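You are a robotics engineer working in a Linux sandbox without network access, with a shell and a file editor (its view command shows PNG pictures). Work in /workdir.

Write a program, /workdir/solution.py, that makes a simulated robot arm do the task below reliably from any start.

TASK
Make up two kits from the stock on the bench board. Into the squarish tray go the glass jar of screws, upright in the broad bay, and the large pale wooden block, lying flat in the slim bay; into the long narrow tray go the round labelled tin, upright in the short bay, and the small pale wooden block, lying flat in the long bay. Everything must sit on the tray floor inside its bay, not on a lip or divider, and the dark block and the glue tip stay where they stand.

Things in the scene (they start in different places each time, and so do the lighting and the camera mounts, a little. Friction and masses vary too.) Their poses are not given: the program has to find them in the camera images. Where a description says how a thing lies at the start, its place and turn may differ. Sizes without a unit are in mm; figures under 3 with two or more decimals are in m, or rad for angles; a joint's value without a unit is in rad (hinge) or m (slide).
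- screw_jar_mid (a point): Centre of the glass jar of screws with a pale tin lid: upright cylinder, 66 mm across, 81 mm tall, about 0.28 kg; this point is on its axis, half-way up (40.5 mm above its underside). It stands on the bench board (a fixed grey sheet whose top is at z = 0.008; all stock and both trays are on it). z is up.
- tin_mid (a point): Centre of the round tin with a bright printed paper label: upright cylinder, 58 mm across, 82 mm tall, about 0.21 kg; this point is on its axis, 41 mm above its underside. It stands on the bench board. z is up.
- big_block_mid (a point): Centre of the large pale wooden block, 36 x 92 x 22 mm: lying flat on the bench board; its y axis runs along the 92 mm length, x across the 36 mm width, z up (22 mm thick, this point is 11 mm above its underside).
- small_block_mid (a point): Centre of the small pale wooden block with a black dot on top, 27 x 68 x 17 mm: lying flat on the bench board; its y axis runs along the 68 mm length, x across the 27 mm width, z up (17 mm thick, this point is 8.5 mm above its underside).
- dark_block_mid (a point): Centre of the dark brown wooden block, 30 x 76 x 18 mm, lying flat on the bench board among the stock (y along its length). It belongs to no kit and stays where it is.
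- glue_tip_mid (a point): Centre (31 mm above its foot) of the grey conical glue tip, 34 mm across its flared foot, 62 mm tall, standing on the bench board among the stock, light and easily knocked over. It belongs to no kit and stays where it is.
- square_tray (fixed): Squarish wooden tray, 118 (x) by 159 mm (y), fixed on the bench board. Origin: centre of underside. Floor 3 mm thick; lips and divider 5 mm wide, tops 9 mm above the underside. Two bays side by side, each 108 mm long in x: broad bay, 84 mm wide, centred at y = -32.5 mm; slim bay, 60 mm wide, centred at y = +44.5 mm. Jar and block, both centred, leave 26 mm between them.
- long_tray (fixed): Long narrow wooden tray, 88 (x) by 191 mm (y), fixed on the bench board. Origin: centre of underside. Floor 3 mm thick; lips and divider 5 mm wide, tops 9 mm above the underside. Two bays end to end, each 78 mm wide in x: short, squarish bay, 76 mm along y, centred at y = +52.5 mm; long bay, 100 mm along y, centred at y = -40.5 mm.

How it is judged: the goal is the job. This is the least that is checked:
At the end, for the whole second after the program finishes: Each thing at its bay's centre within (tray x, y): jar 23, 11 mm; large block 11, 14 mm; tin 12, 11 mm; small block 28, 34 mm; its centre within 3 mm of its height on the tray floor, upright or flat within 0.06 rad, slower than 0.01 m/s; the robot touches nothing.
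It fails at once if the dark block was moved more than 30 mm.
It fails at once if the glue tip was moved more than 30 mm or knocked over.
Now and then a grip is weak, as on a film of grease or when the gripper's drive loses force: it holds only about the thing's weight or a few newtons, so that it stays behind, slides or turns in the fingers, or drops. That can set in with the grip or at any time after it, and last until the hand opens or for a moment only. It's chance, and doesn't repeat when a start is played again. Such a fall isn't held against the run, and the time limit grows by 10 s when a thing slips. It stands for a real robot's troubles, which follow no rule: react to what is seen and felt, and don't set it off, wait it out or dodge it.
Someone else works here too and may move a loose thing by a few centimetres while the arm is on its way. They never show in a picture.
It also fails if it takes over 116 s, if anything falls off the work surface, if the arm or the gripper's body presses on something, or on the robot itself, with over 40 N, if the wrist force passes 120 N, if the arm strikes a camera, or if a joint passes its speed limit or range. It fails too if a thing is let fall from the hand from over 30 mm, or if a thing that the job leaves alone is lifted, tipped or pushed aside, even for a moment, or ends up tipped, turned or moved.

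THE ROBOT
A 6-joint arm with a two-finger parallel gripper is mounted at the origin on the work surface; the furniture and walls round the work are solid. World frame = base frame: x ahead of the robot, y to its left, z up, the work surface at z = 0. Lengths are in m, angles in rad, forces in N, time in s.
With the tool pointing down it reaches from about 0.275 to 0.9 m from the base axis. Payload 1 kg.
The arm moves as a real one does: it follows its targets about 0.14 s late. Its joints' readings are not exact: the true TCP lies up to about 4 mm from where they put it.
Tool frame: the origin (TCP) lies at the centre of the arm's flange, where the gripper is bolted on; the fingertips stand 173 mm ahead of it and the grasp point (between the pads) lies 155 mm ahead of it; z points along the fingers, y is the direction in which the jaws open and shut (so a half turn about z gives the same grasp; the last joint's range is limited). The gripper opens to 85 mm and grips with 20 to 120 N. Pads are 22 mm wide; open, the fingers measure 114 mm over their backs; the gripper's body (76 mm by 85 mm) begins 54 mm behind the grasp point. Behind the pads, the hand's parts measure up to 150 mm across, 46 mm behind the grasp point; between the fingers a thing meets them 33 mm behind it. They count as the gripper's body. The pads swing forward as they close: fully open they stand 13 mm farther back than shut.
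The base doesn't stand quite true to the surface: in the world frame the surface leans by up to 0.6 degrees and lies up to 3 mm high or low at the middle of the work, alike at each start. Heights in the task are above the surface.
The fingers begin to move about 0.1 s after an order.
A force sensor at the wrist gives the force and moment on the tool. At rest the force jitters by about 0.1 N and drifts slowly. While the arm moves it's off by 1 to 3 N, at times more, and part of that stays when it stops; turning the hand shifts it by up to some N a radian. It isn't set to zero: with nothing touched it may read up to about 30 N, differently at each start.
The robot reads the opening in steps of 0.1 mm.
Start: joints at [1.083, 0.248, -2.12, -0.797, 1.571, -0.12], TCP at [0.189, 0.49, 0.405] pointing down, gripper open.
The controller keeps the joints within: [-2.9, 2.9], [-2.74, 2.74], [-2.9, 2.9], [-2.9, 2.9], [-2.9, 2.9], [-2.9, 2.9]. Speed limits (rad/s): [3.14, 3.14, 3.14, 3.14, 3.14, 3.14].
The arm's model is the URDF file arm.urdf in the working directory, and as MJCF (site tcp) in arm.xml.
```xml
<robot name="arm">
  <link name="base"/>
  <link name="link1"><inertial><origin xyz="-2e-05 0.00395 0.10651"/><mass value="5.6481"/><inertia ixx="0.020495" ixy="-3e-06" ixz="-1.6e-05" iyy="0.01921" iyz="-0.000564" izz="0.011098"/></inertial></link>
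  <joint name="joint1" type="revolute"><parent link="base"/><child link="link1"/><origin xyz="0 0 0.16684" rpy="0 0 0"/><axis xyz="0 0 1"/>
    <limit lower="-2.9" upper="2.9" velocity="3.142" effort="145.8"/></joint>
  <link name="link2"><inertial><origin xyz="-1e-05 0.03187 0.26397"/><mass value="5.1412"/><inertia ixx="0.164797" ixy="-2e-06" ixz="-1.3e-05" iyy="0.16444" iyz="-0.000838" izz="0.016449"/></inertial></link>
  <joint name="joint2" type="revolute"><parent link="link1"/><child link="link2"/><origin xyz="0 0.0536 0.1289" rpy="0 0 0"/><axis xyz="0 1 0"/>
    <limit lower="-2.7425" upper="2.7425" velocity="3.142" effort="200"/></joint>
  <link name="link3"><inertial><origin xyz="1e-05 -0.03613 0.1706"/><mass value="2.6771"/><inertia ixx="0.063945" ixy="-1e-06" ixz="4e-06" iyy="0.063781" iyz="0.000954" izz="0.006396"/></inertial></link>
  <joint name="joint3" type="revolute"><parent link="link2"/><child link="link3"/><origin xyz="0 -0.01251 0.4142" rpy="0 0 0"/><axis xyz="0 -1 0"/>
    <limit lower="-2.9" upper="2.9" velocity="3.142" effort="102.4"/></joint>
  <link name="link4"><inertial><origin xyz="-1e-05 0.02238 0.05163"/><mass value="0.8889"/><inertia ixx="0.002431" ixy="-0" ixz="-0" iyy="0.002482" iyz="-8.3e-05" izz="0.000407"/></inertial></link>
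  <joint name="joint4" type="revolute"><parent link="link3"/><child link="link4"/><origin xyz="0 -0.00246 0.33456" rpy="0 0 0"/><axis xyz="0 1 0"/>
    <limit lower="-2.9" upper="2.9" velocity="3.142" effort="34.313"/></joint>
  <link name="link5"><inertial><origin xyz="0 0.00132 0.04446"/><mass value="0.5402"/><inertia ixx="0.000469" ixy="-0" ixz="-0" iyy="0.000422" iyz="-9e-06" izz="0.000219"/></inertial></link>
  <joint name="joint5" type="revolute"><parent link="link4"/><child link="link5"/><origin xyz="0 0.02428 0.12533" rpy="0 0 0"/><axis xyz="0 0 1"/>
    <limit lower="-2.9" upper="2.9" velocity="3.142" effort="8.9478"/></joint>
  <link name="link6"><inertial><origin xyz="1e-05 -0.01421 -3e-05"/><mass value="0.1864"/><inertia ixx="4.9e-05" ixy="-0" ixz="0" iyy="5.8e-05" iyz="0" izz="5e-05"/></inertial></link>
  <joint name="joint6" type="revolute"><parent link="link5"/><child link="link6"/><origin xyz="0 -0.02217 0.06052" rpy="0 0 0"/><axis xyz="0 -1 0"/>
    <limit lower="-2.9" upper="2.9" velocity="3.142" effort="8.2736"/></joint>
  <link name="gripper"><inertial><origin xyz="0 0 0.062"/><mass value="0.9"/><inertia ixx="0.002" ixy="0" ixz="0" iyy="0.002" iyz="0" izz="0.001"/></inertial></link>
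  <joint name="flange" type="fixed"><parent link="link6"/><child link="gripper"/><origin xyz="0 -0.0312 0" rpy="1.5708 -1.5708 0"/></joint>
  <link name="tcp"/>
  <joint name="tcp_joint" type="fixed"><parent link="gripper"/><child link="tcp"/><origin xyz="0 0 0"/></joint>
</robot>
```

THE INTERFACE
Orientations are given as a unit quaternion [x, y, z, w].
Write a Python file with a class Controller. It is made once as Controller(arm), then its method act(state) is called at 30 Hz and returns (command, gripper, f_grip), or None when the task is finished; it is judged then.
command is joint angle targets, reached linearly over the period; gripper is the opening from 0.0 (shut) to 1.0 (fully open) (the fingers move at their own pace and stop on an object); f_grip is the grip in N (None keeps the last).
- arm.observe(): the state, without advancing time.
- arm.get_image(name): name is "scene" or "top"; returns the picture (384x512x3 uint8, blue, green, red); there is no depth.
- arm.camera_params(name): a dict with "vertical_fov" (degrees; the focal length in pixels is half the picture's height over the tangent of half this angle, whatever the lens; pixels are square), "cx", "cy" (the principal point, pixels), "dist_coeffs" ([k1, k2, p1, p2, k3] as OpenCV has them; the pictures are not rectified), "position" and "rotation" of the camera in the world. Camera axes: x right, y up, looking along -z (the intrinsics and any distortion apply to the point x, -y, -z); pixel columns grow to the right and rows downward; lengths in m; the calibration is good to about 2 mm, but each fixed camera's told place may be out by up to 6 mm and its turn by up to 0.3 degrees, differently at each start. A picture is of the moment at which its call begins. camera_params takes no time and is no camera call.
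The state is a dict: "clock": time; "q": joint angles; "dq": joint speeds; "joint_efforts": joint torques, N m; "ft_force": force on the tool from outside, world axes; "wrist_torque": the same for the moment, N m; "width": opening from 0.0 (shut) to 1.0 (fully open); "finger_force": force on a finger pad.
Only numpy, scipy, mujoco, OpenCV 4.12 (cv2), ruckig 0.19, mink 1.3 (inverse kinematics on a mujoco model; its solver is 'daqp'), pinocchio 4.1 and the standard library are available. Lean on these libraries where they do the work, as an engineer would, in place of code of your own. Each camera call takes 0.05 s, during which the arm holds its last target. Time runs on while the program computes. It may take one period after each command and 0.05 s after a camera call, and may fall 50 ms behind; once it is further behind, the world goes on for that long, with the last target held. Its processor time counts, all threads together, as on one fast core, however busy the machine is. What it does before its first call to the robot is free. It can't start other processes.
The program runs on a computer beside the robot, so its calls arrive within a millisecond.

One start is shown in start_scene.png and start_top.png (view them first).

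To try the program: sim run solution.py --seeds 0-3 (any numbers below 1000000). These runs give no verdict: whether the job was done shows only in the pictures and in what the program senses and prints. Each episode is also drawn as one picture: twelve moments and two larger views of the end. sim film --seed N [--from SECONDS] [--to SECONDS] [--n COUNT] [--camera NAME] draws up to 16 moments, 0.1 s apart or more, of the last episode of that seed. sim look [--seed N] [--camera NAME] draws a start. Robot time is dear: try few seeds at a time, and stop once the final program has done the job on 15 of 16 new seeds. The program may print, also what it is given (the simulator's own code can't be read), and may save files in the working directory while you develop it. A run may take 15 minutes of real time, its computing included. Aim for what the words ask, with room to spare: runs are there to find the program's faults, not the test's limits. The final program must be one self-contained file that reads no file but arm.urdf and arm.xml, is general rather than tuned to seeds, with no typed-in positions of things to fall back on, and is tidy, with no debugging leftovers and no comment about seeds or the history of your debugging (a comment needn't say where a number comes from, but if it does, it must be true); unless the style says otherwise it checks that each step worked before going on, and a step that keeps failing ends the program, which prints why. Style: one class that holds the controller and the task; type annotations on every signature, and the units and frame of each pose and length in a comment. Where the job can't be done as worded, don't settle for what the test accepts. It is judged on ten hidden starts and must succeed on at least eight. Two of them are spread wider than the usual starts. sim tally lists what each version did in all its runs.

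View /workdir/start_scene.png

View /workdir/start_top.png

```bash
cd /workdir; ls -la; cat arm.xml; sim --help; nproc; python -V
```

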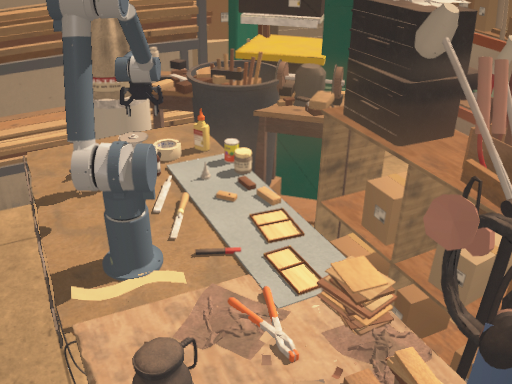

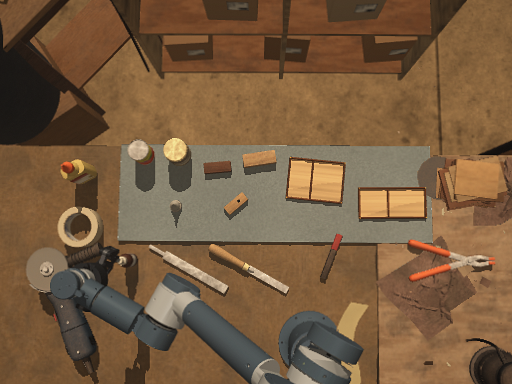

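```text
total 572
drwxr-xr-x  3 agent agent   4096 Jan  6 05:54 .
drwxr-xr-x 23 root  root    4096 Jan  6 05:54 ..
-rw-r--r--  1 agent agent   3033 Jan  1  1970 arm.urdf
-rw-r--r--  1 agent agent   2074 Jan  1  1970 arm.xml
drwxr-xr-x  2 agent agent   4096 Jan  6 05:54 pics
-rw-r--r--  1 agent agent 283158 Jan  1  1970 start_scene.png
-rw-r--r--  1 agent agent 274533 Jan  1  1970 start_top.png
<mujoco model="arm">
  <compiler angle="radian" eulerseq="XYZ"/>
  <worldbody>
    <body name="link1" pos="0 0 0.16684" euler="0 0 0">
      <joint name="joint1" axis="0 0 1" range="-2.9 2.9" armature="2.01"/>
      <inertial pos="-2e-05 0.00395 0.10651" mass="5.6481" fullinertia="0.020495 0.01921 0.011098 -3e-06 -1.6e-05 -0.000564"/>
      <body name="link2" pos="0 0.0536 0.1289" euler="0 0 0">
        <joint name="joint2" axis="0 1 0" range="-2.7425 2.7425" armature="3.22"/>
        <inertial pos="-1e-05 0.03187 0.26397" mass="5.1412" fullinertia="0.164797 0.16444 0.016449 -2e-06 -1.3e-05 -0.000838"/>
        <body name="link3" pos="0 -0.01251 0.4142" euler="0 0 0">
          <joint name="joint3" axis="0 -1 0" range="-2.9 2.9" armature="1.08"/>
          <inertial pos="1e-05 -0.03613 0.1706" mass="2.6771" fullinertia="0.063945 0.063781 0.006396 -1e-06 4e-06 0.000954"/>
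          <body name="link4" pos="0 -0.00246 0.33456" euler="0 0 0">
            <joint name="joint4" axis="0 1 0" range="-2.9 2.9" armature="0.202"/>
            <inertial pos="-1e-05 0.02238 0.05163" mass="0.8889" fullinertia="0.002431 0.002482 0.000407 -0 -0 -8.3e-05"/>
            <body name="link5" pos="0 0.02428 0.12533" euler="0 0 0">
              <joint name="joint5" axis="0 0 1" range="-2.9 2.9" armature="0.0332"/>
              <inertial pos="0 0.00132 0.04446" mass="0.5402" fullinertia="0.000469 0.000422 0.000219 -0 -0 -9e-06"/>
              <body name="link6" pos="0 -0.02217 0.06052" euler="0 0 0">
                <joint name="joint6" axis="0 -1 0" range="-2.9 2.9" armature="0.0186"/>
                <inertial pos="1e-05 -0.01421 -3e-05" mass="0.1864" fullinertia="4.9e-05 5.8e-05 5e-05 -0 0 0"/>
                <body name="gripper" pos="0 -0.0312 0" euler="1.5708 -1.5708 0">
                  <inertial pos="0 0 0.062" mass="0.9" diaginertia="0.002 0.002 0.001"/>
                  <site name="tcp" pos="0 0 0"/>
                </body>
              </body>
            </body>
          </body>
        </body>
      </body>
    </body>
  </worldbody>
</mujoco>usage: sim [-h] {run,look,film,tally} ...

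positional arguments:
  {run,look,film,tally}

options:
  -h, --help            show this help message and exit
4
Python 3.13.15
```

```bash
cd /workdir; sim run --help; sim look --help; sim film --help; sim tally; ls pics; python -c "import matplotlib; print('mpl')"; pip list 2>/dev/null; sim look --seed 1; sim look --seed 2 --camera top; ls pics
```

```text
usage: sim run [-h] [--seeds SEEDS] [--film] program

positional arguments:
  program

options:
  -h, --help     show this help message and exit
  --seeds SEEDS
  --film
usage: sim look [-h] [--seed SEED] [--camera CAMERA]

options:
  -h, --help       show this help message and exit
  --seed SEED
  --camera CAMERA
usage: sim film [-h] [--seed SEED] [--from START] [--to STOP] [--n N]
                [--camera CAMERA]

options:
  -h, --help       show this help message and exit
  --seed SEED
  --from START
  --to STOP
  --n N
  --camera CAMERA
no runs yet
picture: /workdir/pics/look_1.png
picture: /workdir/pics/look_2.png
look_1.png
look_2.png
Traceback (most recent call last):
  File "<string>", line 1, in <module>
    import matplotlib; print('mpl')
    ^^^^^^^^^^^^^^^^^
ModuleNotFoundError: No module named 'matplotlib'
```

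```bash
cd /workdir; mkdir -p dev data; cat > dev/cap.py <<'E'
import numpy as np, cv2, pickle, os, time
class Controller:
    def __init__(s, arm):
        s.arm=arm
    def act(s, st):
        d={'st':st}
        for c in ('top','scene'):
            d[c]=s.arm.get_image(c); d[c+'2']=s.arm.get_image(c); d[c+'_p']=s.arm.camera_params(c)
        print(st, d['top_p'], d['scene_p'])
        n=len(os.listdir('/workdir/data'))
        pickle.dump(d,open(f'/workdir/data/c{time.time_ns()}.pkl','wb'))
        return None
E
time sim run dev/cap.py --seeds 0-11 | cut -c1-1500; ls data pics
```

View /workdir/pics/look_1.png

```text
seed 0: ran (1.5 s)
  peaks (forces smoothed over 0.04 s; joint_speed as a share of its limit): {'wrist_N': 0.58, 'joint_speed': 0.01}
  printed:
    {'clock': 0.0, 'q': array([ 1.08292778,  0.2534094 , -2.12676064, -0.79089978,  1.57081532,
           -0.12011522]), 'dq': array([-0.00023337,  0.01363931, -0.02467937,  0.0190091 , -0.00468469,
            0.00025082]), 'joint_efforts': array([-3.52001721e-02, -2.13499817e+01,  1.19029123e+01, -3.40820236e+00,
           -2.31661854e-03,  5.03649378e-03]), 'ft_force': array([  7.39372566,  14.43080739, -24.1856398 ]), 'wrist_torque': array([ 0.36650164, -0.45101758, -0.15592639]), 'finger_force': 0.0, 'width': 1.0003747072599531} {'vertical_fov': 42.03140211816609, 'cx': 258.49599910800805, 'cy': 188.5479997294763, 'dist_coeffs': array([-0.04443453,  0.        ,  0.        ,  0.        ,  0.        ]), 'position': array([0.27344403, 0.13882729, 1.40505184]), 'rotation': array([ 0.042095  , -0.03703953, -0.70519474,  0.70679309])} {'vertical_fov': 41.94197518935846, 'cx': 246.8748334719502, 'cy': 189.03954696742102, 'dist_coeffs': array([-0.18102388,  0.        ,  0.        ,  0.        ,  0.        ]), 'position': array([-0.2110097 , -1.18319224,  0.84187874]), 'rotation': array([ 0.50207945, -0.10202718, -0.20208499,  0.8346666 ])}
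seed 1: ran (1.5 s)
  peaks (forces smoothed over 0.04 s; joint_speed as a share of its limit): {'wrist_N': 0.58, 'joint_speed': 0.01}
  printed:
    {'clock': 0.0, 'q': array([ 1.08293478,  0.25341581, -2.12677039, -0.79090674,  1.57081729,
           -0.12009672]), 'dq': array([-0.00271883,  0.01539139, -0.02414926,  0.02035538,  0.0022316 ,
            0.00338691]), 'joint_efforts': array([-3.25045082e-02, -2.13662823e+01,  1.19090648e+01, -3.40635629e+00,
            1.14198847e-02,  1.16401331e-02]), 'ft_force': array([  2.20978509, -13.60040526,  -6.23236086]), 'wrist_torque': array([-0.14554417,  0.05890816, -0.16421189]), 'finger_force': 0.0, 'width': 1.0003747072599531} {'vertical_fov': 42.03140211816609, 'cx': 258.49599910800805, 'cy': 188.5479997294763, 'dist_coeffs': array([-0.04443453,  0.        ,  0.        ,  0.        ,  0.        ]), 'position': array([0.27321859, 0.12817668, 1.400474  ]), 'rotation': array([-0.03227161,  0.02990388,  0.71325284, -0.69952462])} {'vertical_fov': 41.94197518935846, 'cx': 246.8748334719502, 'cy': 189.03954696742102, 'dist_coeffs': array([-0.18102388,  0.        ,  0.        ,  0.        ,  0.        ]), 'position': array([-0.19483759, -1.16483164,  0.84470406]), 'rotation': array([ 0.49972883, -0.1120402 , -0.19390858,  0.83673028])}
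seed 2: ran (1.5 s)
  peaks (forces smoothed over 0.04 s; joint_speed as a share of its limit): {'wrist_N': 0.58, 'joint_speed': 0.01}
  printed:
    {'clock': 0.0, 'q': array([ 1.08294419,  0.25341605, -2.12676589, -0.79090043,  1.57080968,
           -0.12009111]), 'dq': array([-0.00316704,  0.01314736, -0.01879445,  0.02180176,  0.00049005,
           -0.00239201]), 'joint_efforts': array([-3.51555156e-02, -2.13772398e+01,  1.19024265e+01, -3.40845017e+00,
           -1.18866734e-03, -8.89016153e-03]), 'ft_force': array([ -0.55084228,  -5.31160431, -20.71370588]), 'wrist_torque': array([ 0.18511851,  0.28147658, -0.0755214 ]), 'finger_force': 0.0, 'width': 1.0003747072599531} {'vertical_fov': 42.03140211816609, 'cx': 258.49599910800805, 'cy': 188.5479997294763, 'dist_coeffs': array([-0.04443453,  0.        ,  0.        ,  0.        ,  0.        ]), 'position': array([0.25950113, 0.12039763, 1.4292805 ]), 'rotation': array([-0.04303955,  0.03368336,  0.71660158, -0.6953382 ])} {'vertical_fov': 41.94197518935846, 'cx': 246.8748334719502, 'cy': 189.03954696742102, 'dist_coeffs': array([-0.18102388,  0.        ,  0.        ,  0.        ,  0.        ]), 'position': array([-0.2156715 , -1.18356802,  0.85046963]), 'rotation': array([ 0.49745145, -0.11257676, -0.18930659,  0.83906588])}
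seed 3: ran (1.5 s)
  peaks (forces smoothed over 0.04 s; joint_speed as a share of its limit): {'wrist_N': 0.58, 'joint_speed': 0.01}
  printed:
    {'clock': 0.0, 'q': array([ 1.08293741,  0.25341479, -2.12677288, -0.79090122,  1.5708267 ,
           -0.12010041]), 'dq': array([-0.00375895,  0.01655361, -0.02068672,  0.02251722, -0.00239782,
           -0.00154796]), 'joint_efforts': array([-4.55596813e-02, -2.13956495e+01,  1.18996261e+01, -3.39450404e+00,
            4.67729386e-03, -1.71848302e-03]), 'ft_force': array([ 6.76371767, -0.11749668,  0.45526899]), 'wrist_torque': array([-0.00702175, -0.08854032, -0.03865202]), 'finger_force': 0.0, 'width': 1.0003747072599531} {'vertical_fov': 42.03140211816609, 'cx': 258.49599910800805, 'cy': 188.5479997294763, 'dist_coeffs': array([-0.04443453,  0.        ,  0.        ,  0.        ,  0.        ]), 'position': array([0.27474957, 0.12001641, 1.42418823]), 'rotation': array([-0.03786311,  0.02948107,  0.7108912 , -0.70166299])} {'vertical_fov': 41.94197518935846, 'cx': 246.8748334719502, 'cy': 189.03954696742102, 'dist_coeffs': array([-0.18102388,  0.        ,  0.        ,  0.        ,  0.        ]), 'position': array([-0.20611693, -1.17192996,  0.85483299]), 'rotation': array([ 0.49826446, -0.11598267, -0.17607758,  0.84099776])}
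seed 4: ran (1.5 s)
  peaks (forces smoothed over 0.04 s; joint_speed as a share of its limit): {'wrist_N': 0.58, 'joint_speed': 0.01}
  printed:
    {'clock': 0.0, 'q': array([ 1.08293642,  0.25341611, -2.12676787, -0.79089562,  1.57081875,
           -0.12010088]), 'dq': array([-0.00242349,  0.01560891, -0.02210237,  0.01890063, -0.00334668,
            0.00110578]), 'joint_efforts': array([-3.73234018e-02, -2.13868848e+01,  1.18995704e+01, -3.40352059e+00,
           -1.23056876e-02, -6.73824814e-03]), 'ft_force': array([-16.73096228,  -1.31719902,  -5.10808242]), 'wrist_torque': array([ 0.02210341,  0.51480789, -0.18774362]), 'finger_force': 0.0, 'width': 1.0003747072599531} {'vertical_fov': 42.03140211816609, 'cx': 258.49599910800805, 'cy': 188.5479997294763, 'dist_coeffs': array([-0.04443453,  0.        ,  0.        ,  0.        ,  0.        ]), 'position': array([0.27540741, 0.1264135 , 1.39705524]), 'rotation': array([-0.04095639,  0.03947161,  0.71752688, -0.69420439])} {'vertical_fov': 41.94197518935846, 'cx': 246.8748334719502, 'cy': 189.03954696742102, 'dist_coeffs': array([-0.18102388,  0.        ,  0.        ,  0.        ,  0.        ]), 'position': array([-0.19962454, -1.16122192,  0.86639346]), 'rotation': array([ 0.49013356, -0.11078029, -0.19149454,  0.84310537])}
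seed 5: ran (1.5 s)
  peaks (forces smoothed over 0.04 s; joint_speed as a share of its limit): {'wrist_N': 0.58, 'joint_speed': 0.01}
  printed:
    {'clock': 0.0, 'q': array([ 1.08293793,  0.25340869, -2.12676969, -0.79091189,  1.57082008,
           -0.12010967]), 'dq': array([-0.00105402,  0.01855103, -0.02283232,  0.01729703, -0.00058005,
            0.00019431]), 'joint_efforts': array([-3.60938166e-02, -2.14096678e+01,  1.18871195e+01, -3.39779112e+00,
           -1.56420505e-02,  5.85147732e-03]), 'ft_force': array([  3.39378505, -17.00682339,  -3.29225368]), 'wrist_torque': array([-1.00775898, -0.34348313,  0.72443211]), 'finger_force': 0.0, 'width': 1.0003747072599531} {'vertical_fov': 42.03140211816609, 'cx': 258.49599910800805, 'cy': 188.5479997294763, 'dist_coeffs': array([-0.04443453,  0.        ,  0.        ,  0.        ,  0.        ]), 'position': array([0.24983758, 0.12633318, 1.42707331]), 'rotation': array([-0.04437024,  0.04009315,  0.71294481, -0.69866552])} {'vertical_fov': 41.94197518935846, 'cx': 246.8748334719502, 'cy': 189.03954696742102, 'dist_coeffs': array([-0.18102388,  0.        ,  0.        ,  0.        ,  0.        ]), 'position': array([-0.20410644, -1.1555447 ,  0.8433872 ]), 'rotation': array([ 0.50399616, -0.11144429, -0.2009458 ,  0.83257962])}
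seed 6: ran (1.5 s)
  peaks (forces smoothed over 0.04 s; joint_speed as a share of its limit): {'wrist_N': 0.58, 'joint_speed': 0.01}
  printed:
    {'clock': 0.0, 'q': array([ 1.08292715,  0.25340754, -2.12676994, -0.79090422,  1.57080736,
           -0.12009232]), 'dq': array([-0.00397368,  0.01785661, -0.02081527,  0.01861684, -0.00283924,
            0.00137392]), 'joint_efforts': array([-4.11888400e-02, -2.13881968e+01,  1.19016041e+01, -3.39187136e+00,
            1.07080666e-02,  5.62272180e-03]), 'ft_force': array([-7.6237269 , 19.1339554 ,  2.14815098]), 'wrist_torque': array([0.49123526, 0.17612612, 0.09918873]), 'finger_force': 0.0, 'width': 1.0003747072599531} {'vertical_fov': 42.03140211816609, 'cx': 258.49599910800805, 'cy': 188.5479997294763, 'dist_coeffs': array([-0.04443453,  0.        ,  0.        ,  0.        ,  0.        ]), 'position': array([0.25761794, 0.10760234, 1.42780333]), 'rotation': array([ 0.04170158, -0.03315377, -0.69785404,  0.71425594])} {'vertical_fov': 41.94197518935846, 'cx': 246.8748334719502, 'cy': 189.03954696742102, 'dist_coeffs': array([-0.18102388,  0.        ,  0.        ,  0.        ,  0.        ]), 'position': array([-0.19327406, -1.15554432,  0.86746645]), 'rotation': array([ 0.49785775, -0.10588741, -0.19931737,  0.83737573])}
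seed 7: ran (1.5 s)
  peaks (forces smoothed over 0.04 s; joint_speed as a share of its limit): {'wrist_N': 0.58, 'joint_speed': 0.01}
  printed:
    {'clock': 0.0, 'q': array([ 1.08292972,  0.25341634, -2.12677143, -0.79091457,  1.57081881,
           -0.12010741]), 'dq': array([-0.00346391,  0.01489358, -0.02089015,  0.02082865,  0.00129248,
           -0.00182676]), 'joint_efforts': array([-3.76461812e-02, -2.13741816e+01,  1.18915285e+01, -3.38001641e+00,
           -1.07136415e-02, -1.72232079e-02]), 'ft_force': array([  4.00750629, -13.45115357,   1.51564147]), 'wrist_torque': array([-0.28291314, -0.08913869,  0.00516334]), 'finger_force': 0.0, 'width': 1.0003747072599531} {'vertical_fov': 42.03140211816609, 'cx': 258.49599910800805, 'cy': 188.5479997294763, 'dist_coeffs': array([-0.04443453,  0.        ,  0.        ,  0.        ,  0.        ]), 'position': array([0.27453737, 0.13713089, 1.39727358]), 'rotation': array([-0.02756956,  0.03957834,  0.71154656, -0.70098143])} {'vertical_fov': 41.94197518935846, 'cx': 246.8748334719502, 'cy': 189.03954696742102, 'dist_coeffs': array([-0.18102388,  0.        ,  0.        ,  0.        ,  0.        ]), 'position': array([-0.2249412 , -1.17649724,  0.83889653]), 'rotation': array([ 0.50541024, -0.11398515, -0.20505489,  0.83037363])}
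seed 8: ran (1.5 s)
  peaks (forces smoothed over 0.04 s; joint_speed as a share of its limit): {'wrist_N': 0.58, 'joint_speed': 0.01}
  printed:
    {'clock': 0.0, 'q': array([ 1.08293522,  0.25341153, -2.12678241, -0.79089649,  1.5708236 ,
           -0.12009013]), 'dq': array([-0.00327294,  0.01592224, -0.02090949,  0.02055385, -0.00161556,
            0.00112766]), 'joint_efforts': array([-3.95145815e-02, -2.13981935e+01,  1.18811833e+01, -3.38039399e+00,
           -1.38452929e-02, -4.30514625e-03]), 'ft_force': array([-0.24443864,  0.82771295, 12.09726095]), 'wrist_torque': array([-0.12406213,  0.18116659, -0.01246052]), 'finger_force': 0.0, 'width': 1.0003747072599531} {'vertical_fov': 42.03140211816609, 'cx': 258.49599910800805, 'cy': 188.5479997294763, 'dist_coeffs': array([-0.04443453,  0.        ,  0.        ,  0.        ,  0.        ]), 'position': array([0.24870625, 0.1328581 , 1.41898714]), 'rotation': array([-0.04231757,  0.04487152,  0.71582926, -0.69554601])} {'vertical_fov': 41.94197518935846, 'cx': 246.8748334719502, 'cy': 189.03954696742102, 'dist_coeffs': array([-0.18102388,  0.        ,  0.        ,  0.        ,  0.        ]), 'position': array([-0.22587405, -1.16390933,  0.86220967]), 'rotation': array([ 0.49621017, -0.12401018, -0.1939495 ,  0.83712635])}
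seed 9: ran (1.5 s)
  peaks (forces smoothed over 0.04 s; joint_speed as a share of its limit): {'wrist_N': 0.58, 'joint_speed': 0.01}
  printed:
    {'clock': 0.0, 'q': array([ 1.08294363,  0.25340595, -2.12675881, -0.79088795,  1.57080771,
           -0.12009577]), 'dq': array([-0.00459802,  0.01362034, -0.02213871,  0.02027908, -0.00107335,
           -0.00146736]), 'joint_efforts': array([-4.55150140e-02, -2.13800950e+01,  1.19028894e+01, -3.41468181e+00,
           -1.34028770e-02,  1.63623312e-02]), 'ft_force': array([ -7.52344725,  -5.04071336, -10.82428441]), 'wrist_torque': array([ 0.12977248, -0.24552437,  0.01836652]), 'finger_force': 0.0, 'width': 1.0003747072599531} {'vertical_fov': 42.03140211816609, 'cx': 258.49599910800805, 'cy': 188.5479997294763, 'dist_coeffs': array([-0.04443453,  0.        ,  0.        ,  0.        ,  0.        ]), 'position': array([0.24743793, 0.1215677 , 1.42427815]), 'rotation': array([ 0.05099816, -0.03589256, -0.70257319,  0.70887363])} {'vertical_fov': 41.94197518935846, 'cx': 246.8748334719502, 'cy': 189.03954696742102, 'dist_coeffs': array([-0.18102388,  0.        ,  0.        ,  0.        ,  0.        ]), 'position': array([-0.21447208, -1.15102247,  0.84273729]), 'rotation': array([ 0.50104223, -0.11211895, -0.19418937,  0.83586872])}
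seed 10: ran (1.5 s)
  peaks (forces smoothed over 0.04 s; joint_speed as a share of its limit): {'wrist_N': 0.58, 'joint_speed': 0.01}
  printed:
    {'clock': 0.0, 'q': array([ 1.08293469,  0.25342309, -2.12676978, -0.79089617,  1.57082075,
           -0.1201062 ]), 'dq': array([-0.00086451,  0.0158219 , -0.01884929,  0.01929381, -0.0007901 ,
            0.00042372]), 'joint_efforts': array([-4.51488906e-02, -2.13919971e+01,  1.18903050e+01, -3.39238525e+00,
            1.47869293e-02,  5.65862053e-04]), 'ft_force': array([ 4.741215  , 24.90913493, 14.51643133]), 'wrist_torque': array([-0.97610339, -0.13903459,  0.56924562]), 'finger_force': 0.0, 'width': 1.0003747072599531} {'vertical_fov': 42.03140211816609, 'cx': 258.49599910800805, 'cy': 188.5479997294763, 'dist_coeffs': array([-0.04443453,  0.        ,  0.        ,  0.        ,  0.        ]), 'position': array([0.26245075, 0.12257699, 1.43079502]), 'rotation': array([-0.03607871,  0.03839923,  0.71637459, -0.69572356])} {'vertical_fov': 41.94197518935846, 'cx': 246.8748334719502, 'cy': 189.03954696742102, 'dist_coeffs': array([-0.18102388,  0.        ,  0.        ,  0.        ,  0.        ]), 'position': array([-0.22417448, -1.16202818,  0.84094914]), 'rotation': array([ 0.49750331, -0.12483813, -0.1878861 ,  0.83761847])}
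seed 11: ran (1.5 s)
  peaks (forces smoothed over 0.04 s; joint_speed as a share of its limit): {'wrist_N': 0.58, 'joint_speed': 0.01}
  printed:
    {'clock': 0.0, 'q': array([ 1.08294323,  0.25341344, -2.12677963, -0.79091891,  1.57082093,
           -0.12009086]), 'dq': array([-0.0005483 ,  0.01380389, -0.02428909,  0.0174717 , -0.00222176,
           -0.00056383]), 'joint_efforts': array([-4.63268327e-02, -2.13926471e+01,  1.18827613e+01, -3.38166801e+00,
            3.76669445e-03, -2.62190264e-02]), 'ft_force': array([-11.22556763,   7.1177089 ,  -8.51082378]), 'wrist_torque': array([-0.1131843 , -0.04344086,  0.12005864]), 'finger_force': 0.0, 'width': 1.0003747072599531} {'vertical_fov': 42.03140211816609, 'cx': 258.49599910800805, 'cy': 188.5479997294763, 'dist_coeffs': array([-0.04443453,  0.        ,  0.        ,  0.        ,  0.        ]), 'position': array([0.25074502, 0.12510842, 1.39838601]), 'rotation': array([ 0.04887515, -0.04246268, -0.70227888,  0.7089517 ])} {'vertical_fov': 41.94197518935846, 'cx': 246.8748334719502, 'cy': 189.03954696742102, 'dist_coeffs': array([-0.18102388,  0.        ,  0.        ,  0.        ,  0.        ]), 'position': array([-0.22369863, -1.15963932,  0.86301068]), 'rotation': array([ 0.49458492, -0.11585549, -0.184304  ,  0.84142456])}
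12 run
data:
c1799214908297735364.pkl
c1799214908880868139.pkl
c1799214909514692154.pkl
c1799214910271976840.pkl
c1799214918488610738.pkl
c1799214919231590147.pkl
c1799214919389369824.pkl
c1799214921911873376.pkl
c1799214928018680018.pkl
c1799214928623082941.pkl
c1799214929170488544.pkl
c1799214930292336374.pkl

pics:
look_1.png
look_2.png

real	0m29.174s
user	0m0.042s
sys	0m0.008s
```

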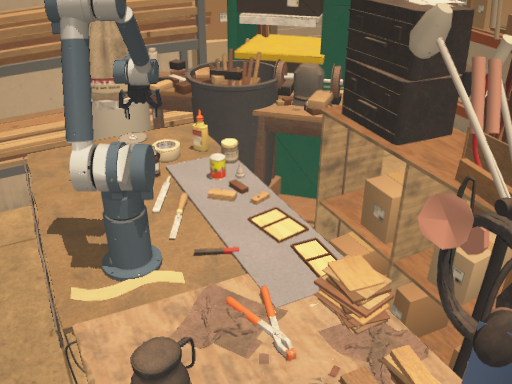

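```bash
cd /workdir; cat > dev/mont.py <<'E'
import pickle,glob,cv2,numpy as np
D=[pickle.load(open(f,'rb')) for f in sorted(glob.glob('data/c*.pkl'))]
T=[cv2.resize(d['top'][125:260,100:450],None,fx=2.6,fy=2.6,interpolation=cv2.INTER_CUBIC) for d in D]
cv2.imwrite('pics/m1.png',np.vstack([np.hstack(T[i:i+2]) for i in range(0,6,2)]))
cv2.imwrite('pics/m2.png',np.vstack([np.hstack(T[i:i+2]) for i in range(6,12,2)]))
T=[cv2.resize(d['scene'][120:310,160:360],None,fx=2.3,fy=2.3,interpolation=cv2.INTER_CUBIC) for d in D]
cv2.imwrite('pics/m3.png',np.vstack([np.hstack(T[i:i+4]) for i in range(0,12,4)]))
for d in D[:4]: print((d['top'].astype(float)-d['top2']).std(),(d['scene'].astype(float)-d['scene2']).std())
E
python dev/mont.py
```

View /workdir/pics/m1.png

View /workdir/pics/m2.png

View /workdir/pics/m3.png

```text
1.2281523240166428 0.83010966119858
1.1616431209970421 0.8325061381173441
1.1486936184034204 0.796164623831328
1.2990091731193967 0.8217414858805759
```

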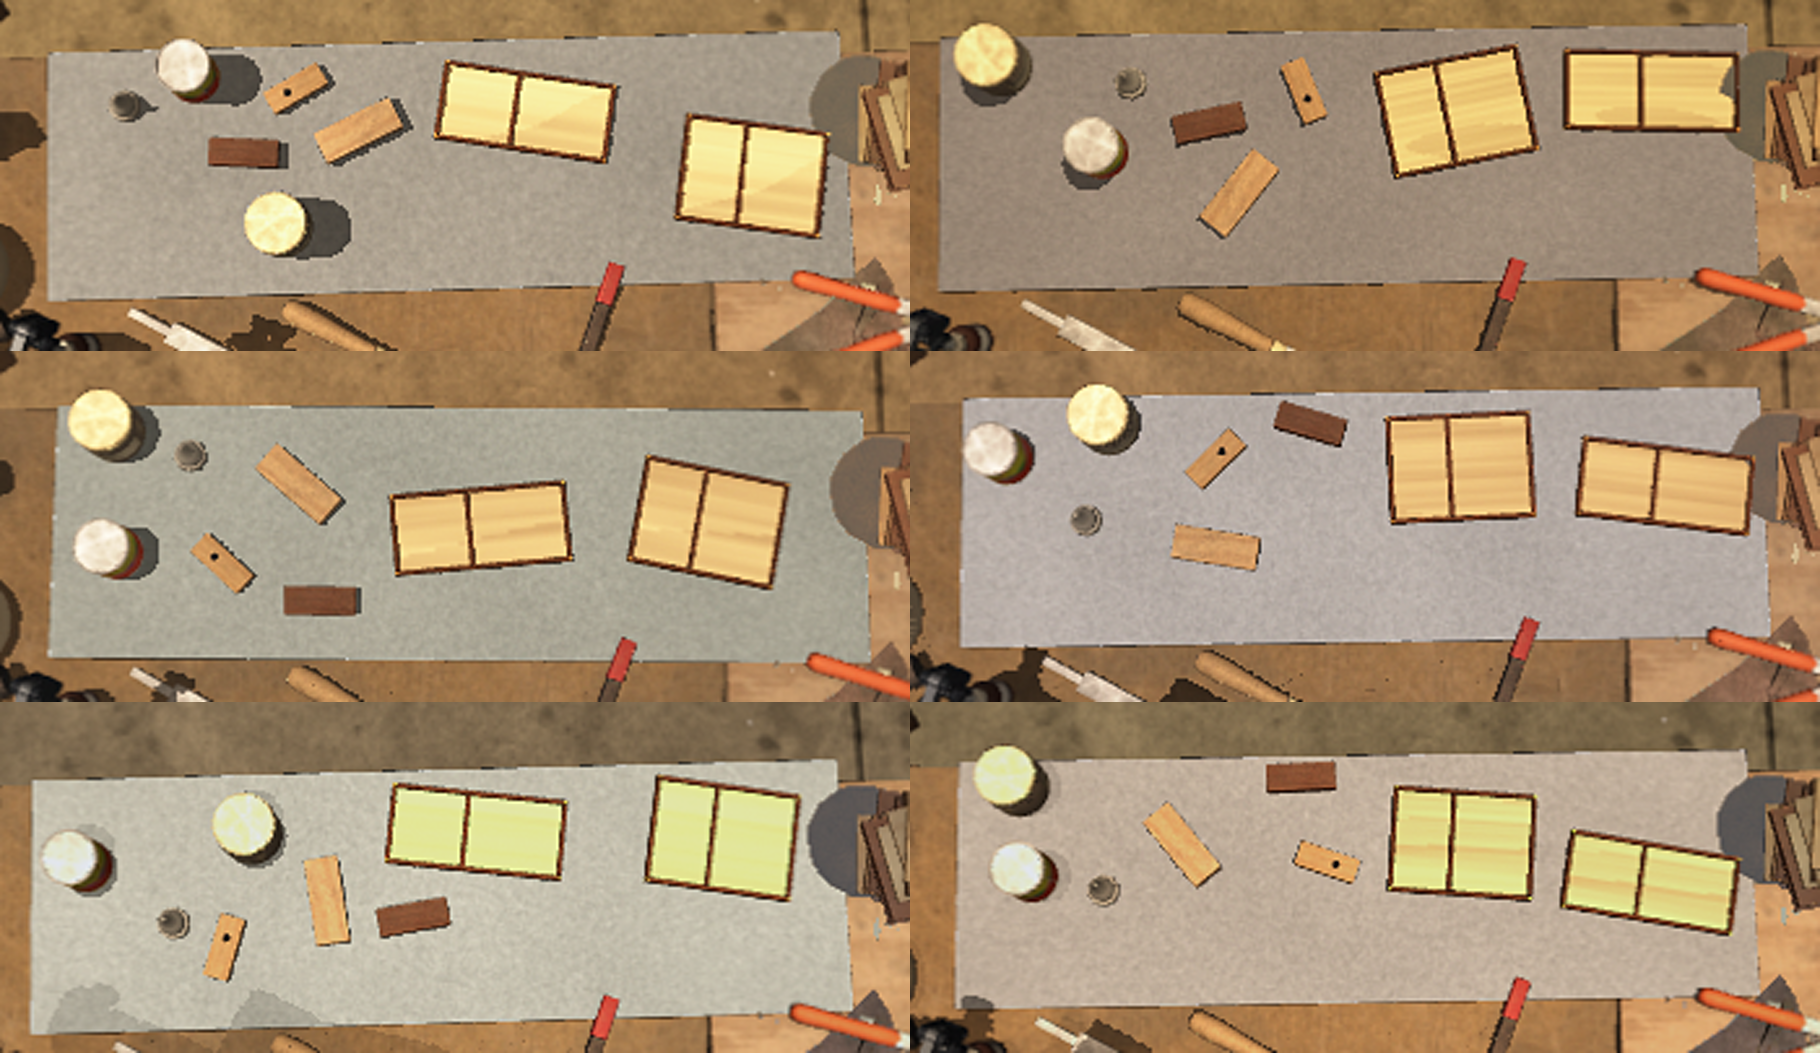

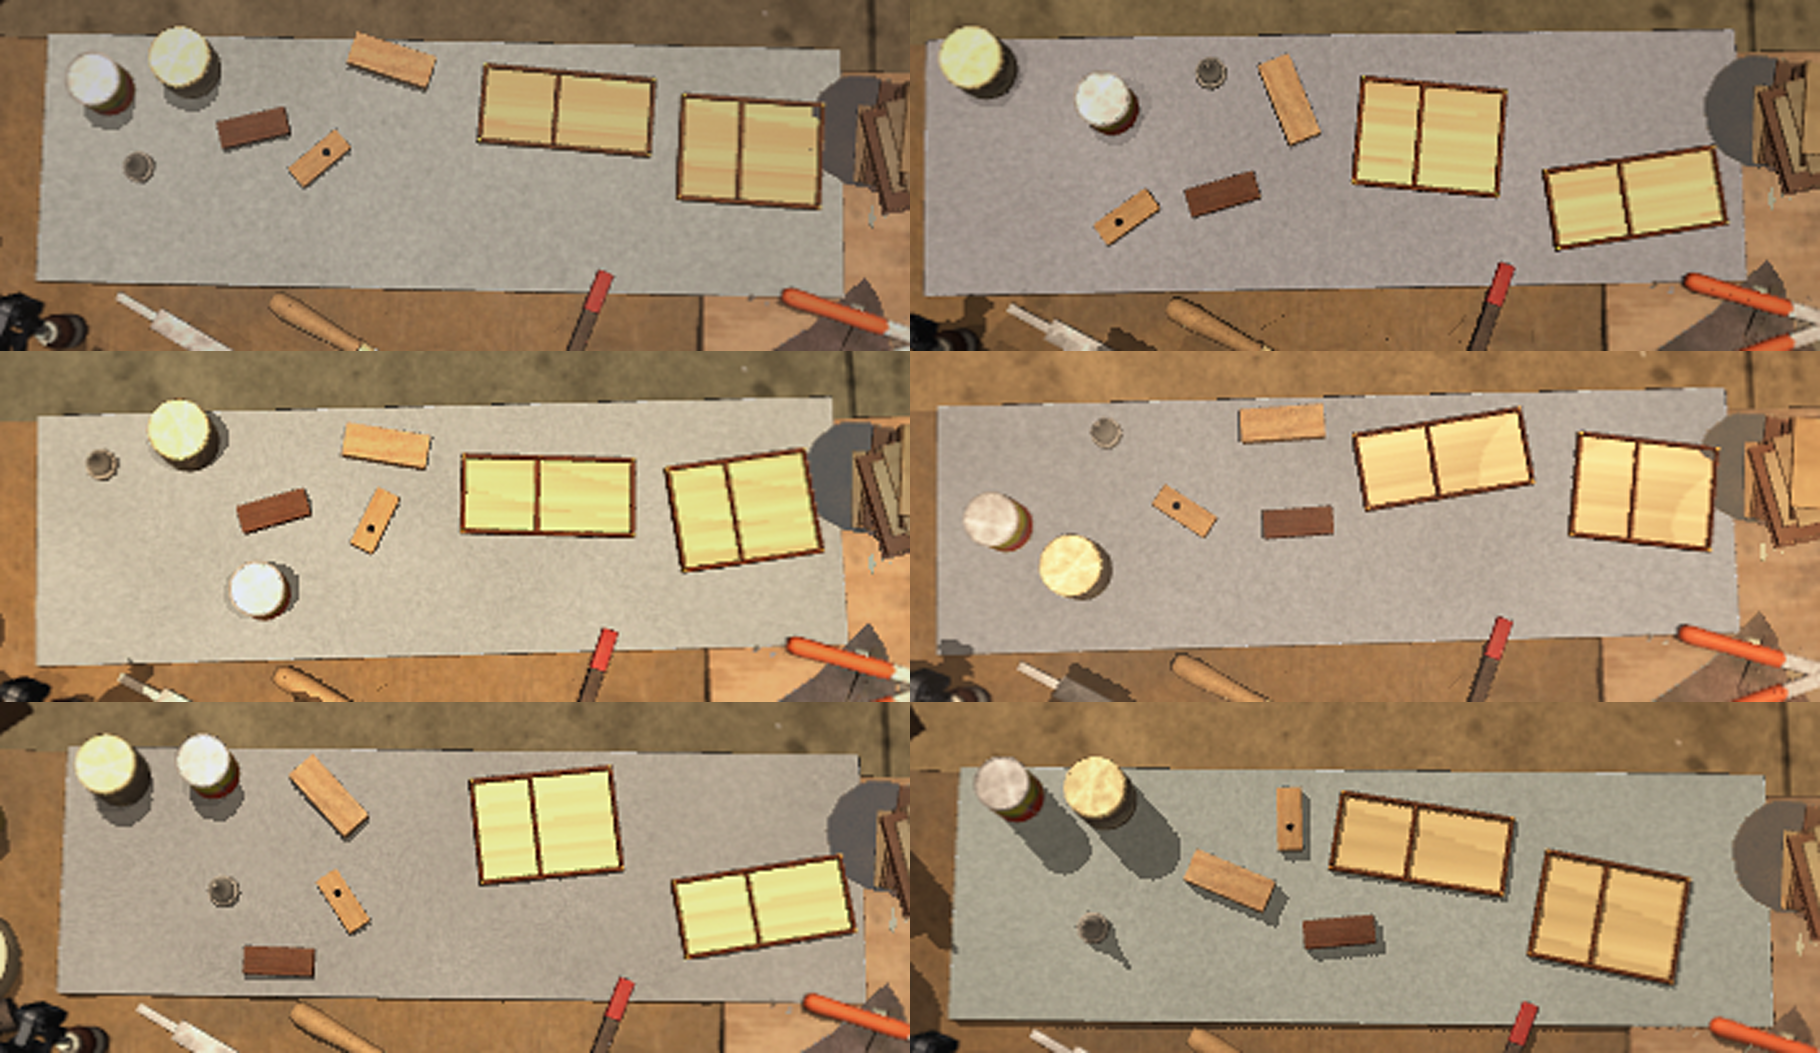

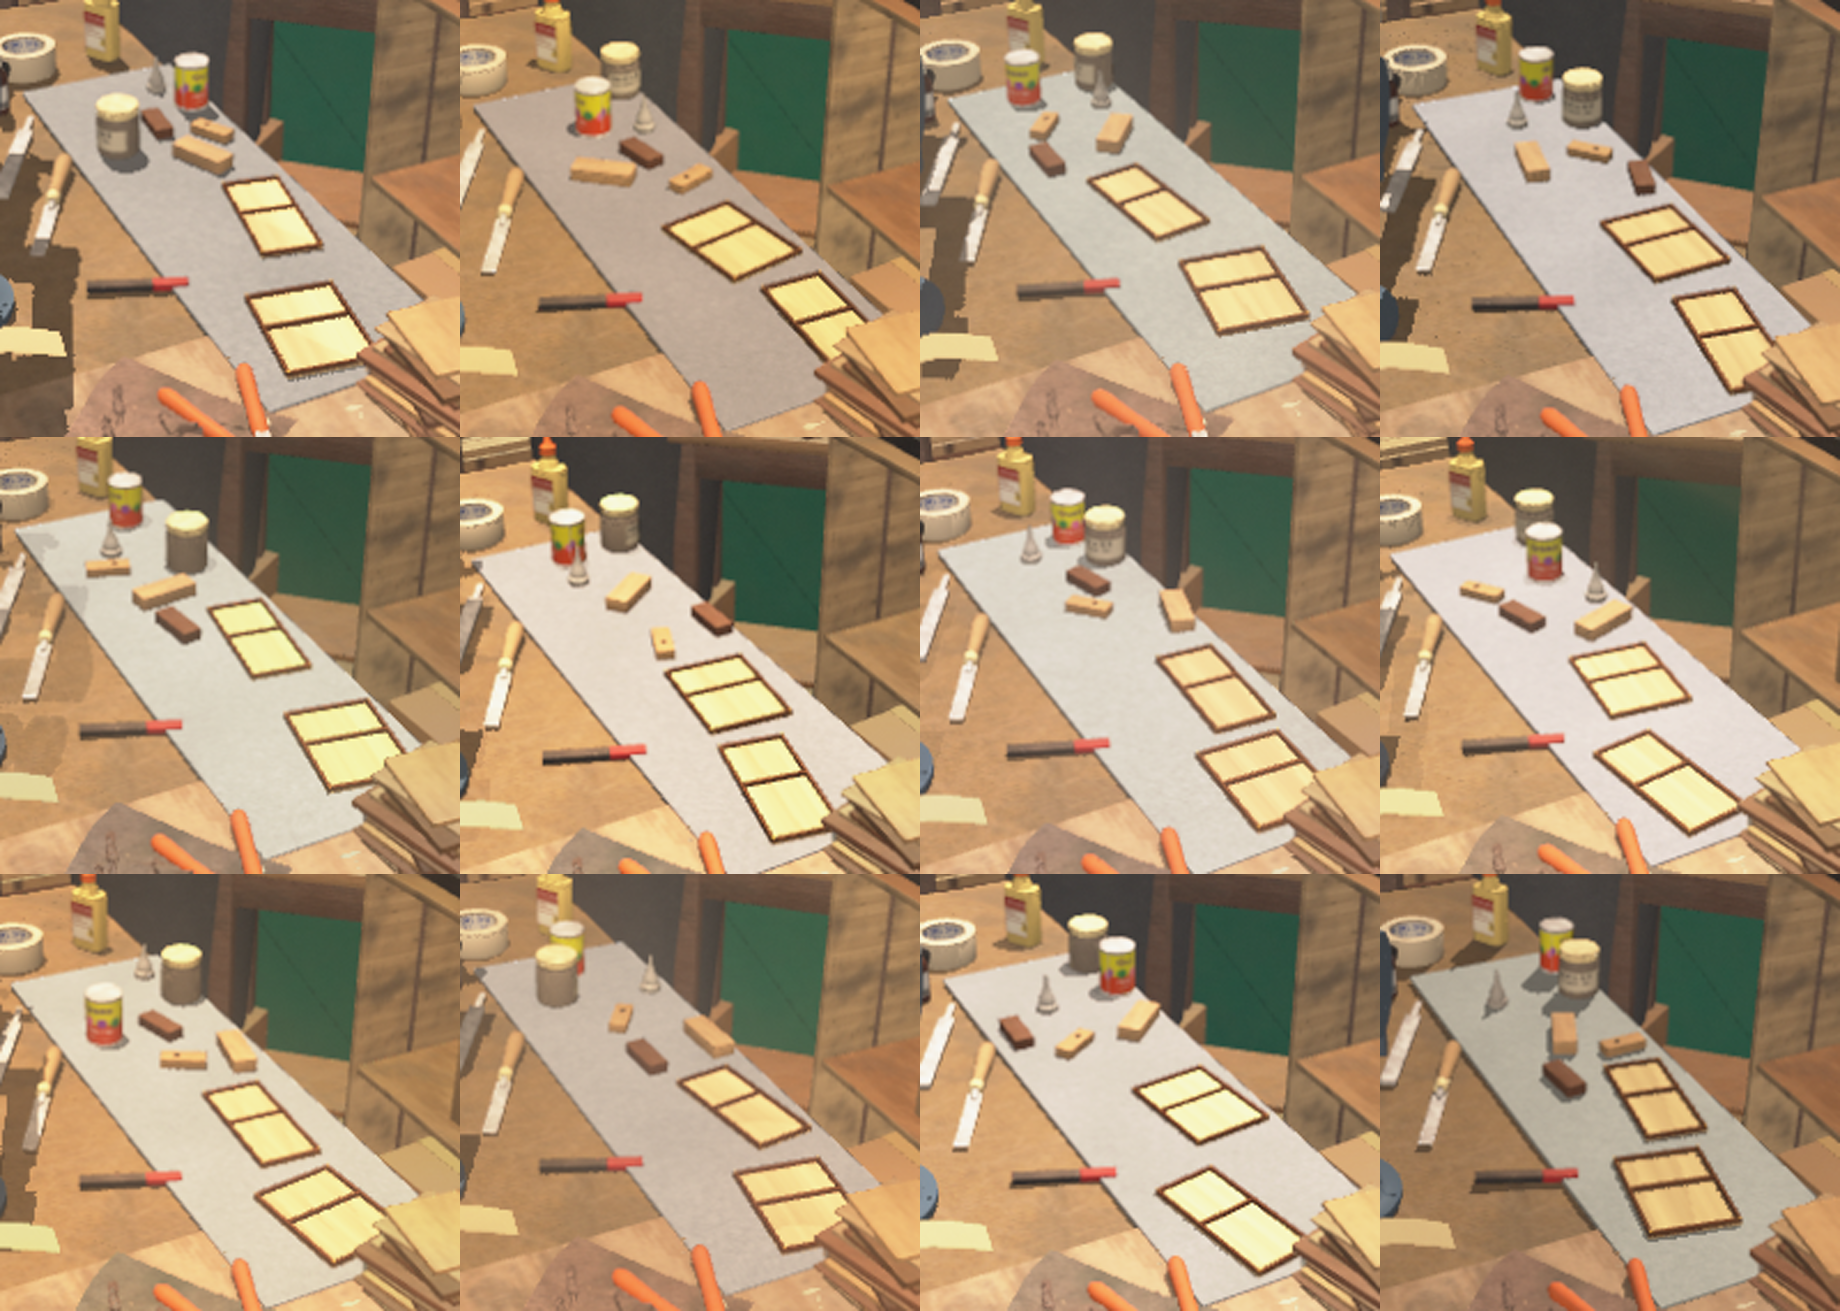

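```bash
cd /workdir; cat > dev/util.py <<'E'
import pickle,glob,cv2,numpy as np
from scipy.spatial.transform import Rotation as Rot
def load(p='data/c*.pkl'): return [pickle.load(open(f,'rb')) for f in sorted(glob.glob(p))]
def proj(p,P):
    R=Rot.from_quat(p['rotation']).as_matrix(); c=(P-p['position'])@R
    x=c[...,0]/-c[...,2]; y=c[...,1]/c[...,2]; f=192/np.tan(np.radians(p['vertical_fov'])/2)
    k=1+p['dist_coeffs'][0]*(x*x+y*y)
    return np.stack([f*k*x+p['cx'],f*k*y+p['cy']],-1)
def ortho(im,p,z,res=.001,x0=.2,x1=.75,y0=-.5,y1=.7):
    X,Y=np.meshgrid(np.arange(x1,x0,-res),np.arange(y1,y0,-res),indexing='ij')
    uv=proj(p,np.stack([X,Y,X*0+z],-1)).astype('f4')
    return cv2.remap(im,uv[...,0],uv[...,1],cv2.INTER_CUBIC)
E
cat > dev/a1.py <<'E'
import sys; sys.path.insert(0,'dev')
from util import *
D=load()
O=[ortho(d['top'],d['top_p'],.008) for d in D]
g=[cv2.cvtColor(o,cv2.COLOR_BGR2GRAY).astype('f4') for o in O]
for o in g:
    out=[]
    for sl in (np.s_[380:520,250:620],np.s_[330:520,850:1190]):
        a=o[sl]; b=g[0][sl]
        r=cv2.matchTemplate(a,b[25:-25,25:-25],cv2.TM_CCOEFF_NORMED); _,m,_,l=cv2.minMaxLoc(r); out+= [l[0]-25,l[1]-25]
    print(out)
m=np.median(np.array(O),0).astype('u1')
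S=np.median(np.array([ortho(d['scene'],d['scene_p'],.008) for d in D]),0).astype('u1')
for im in (m,S):
  for x in np.arange(.2,.75,.1): cv2.putText(im,'%.1f'%x,(0,int((.75-x)*1000)),0,.5,(255,0,0)); cv2.line(im,(0,int((.75-x)*1000)),(1200,int((.75-x)*1000)),(255,0,0))
  for y in np.arange(-.5,.7,.1): cv2.putText(im,'%.1f'%y,(int((.7-y)*1000),15),0,.5,(255,0,0)); cv2.line(im,(int((.7-y)*1000),0),(int((.7-y)*1000),600),(255,0,0))
cv2.imwrite('pics/a.png',np.vstack([m,S]))
E
python dev/a1.py
```

View /workdir/pics/a.png

```text
[0, 0, 0, 0]
[-4, 9, -8, 9]
[-5, 0, 1, 3]
[7, 5, 8, 5]
[1, 10, -3, 12]
[3, 6, -7, -19]
[5, 5, 6, 2]
[3, 4, 1, 1]
[-14, 6, 6, 6]
[1, 5, -3, 5]
[-25, -2, -1, -2]
[5, 14, 22, 25]
```

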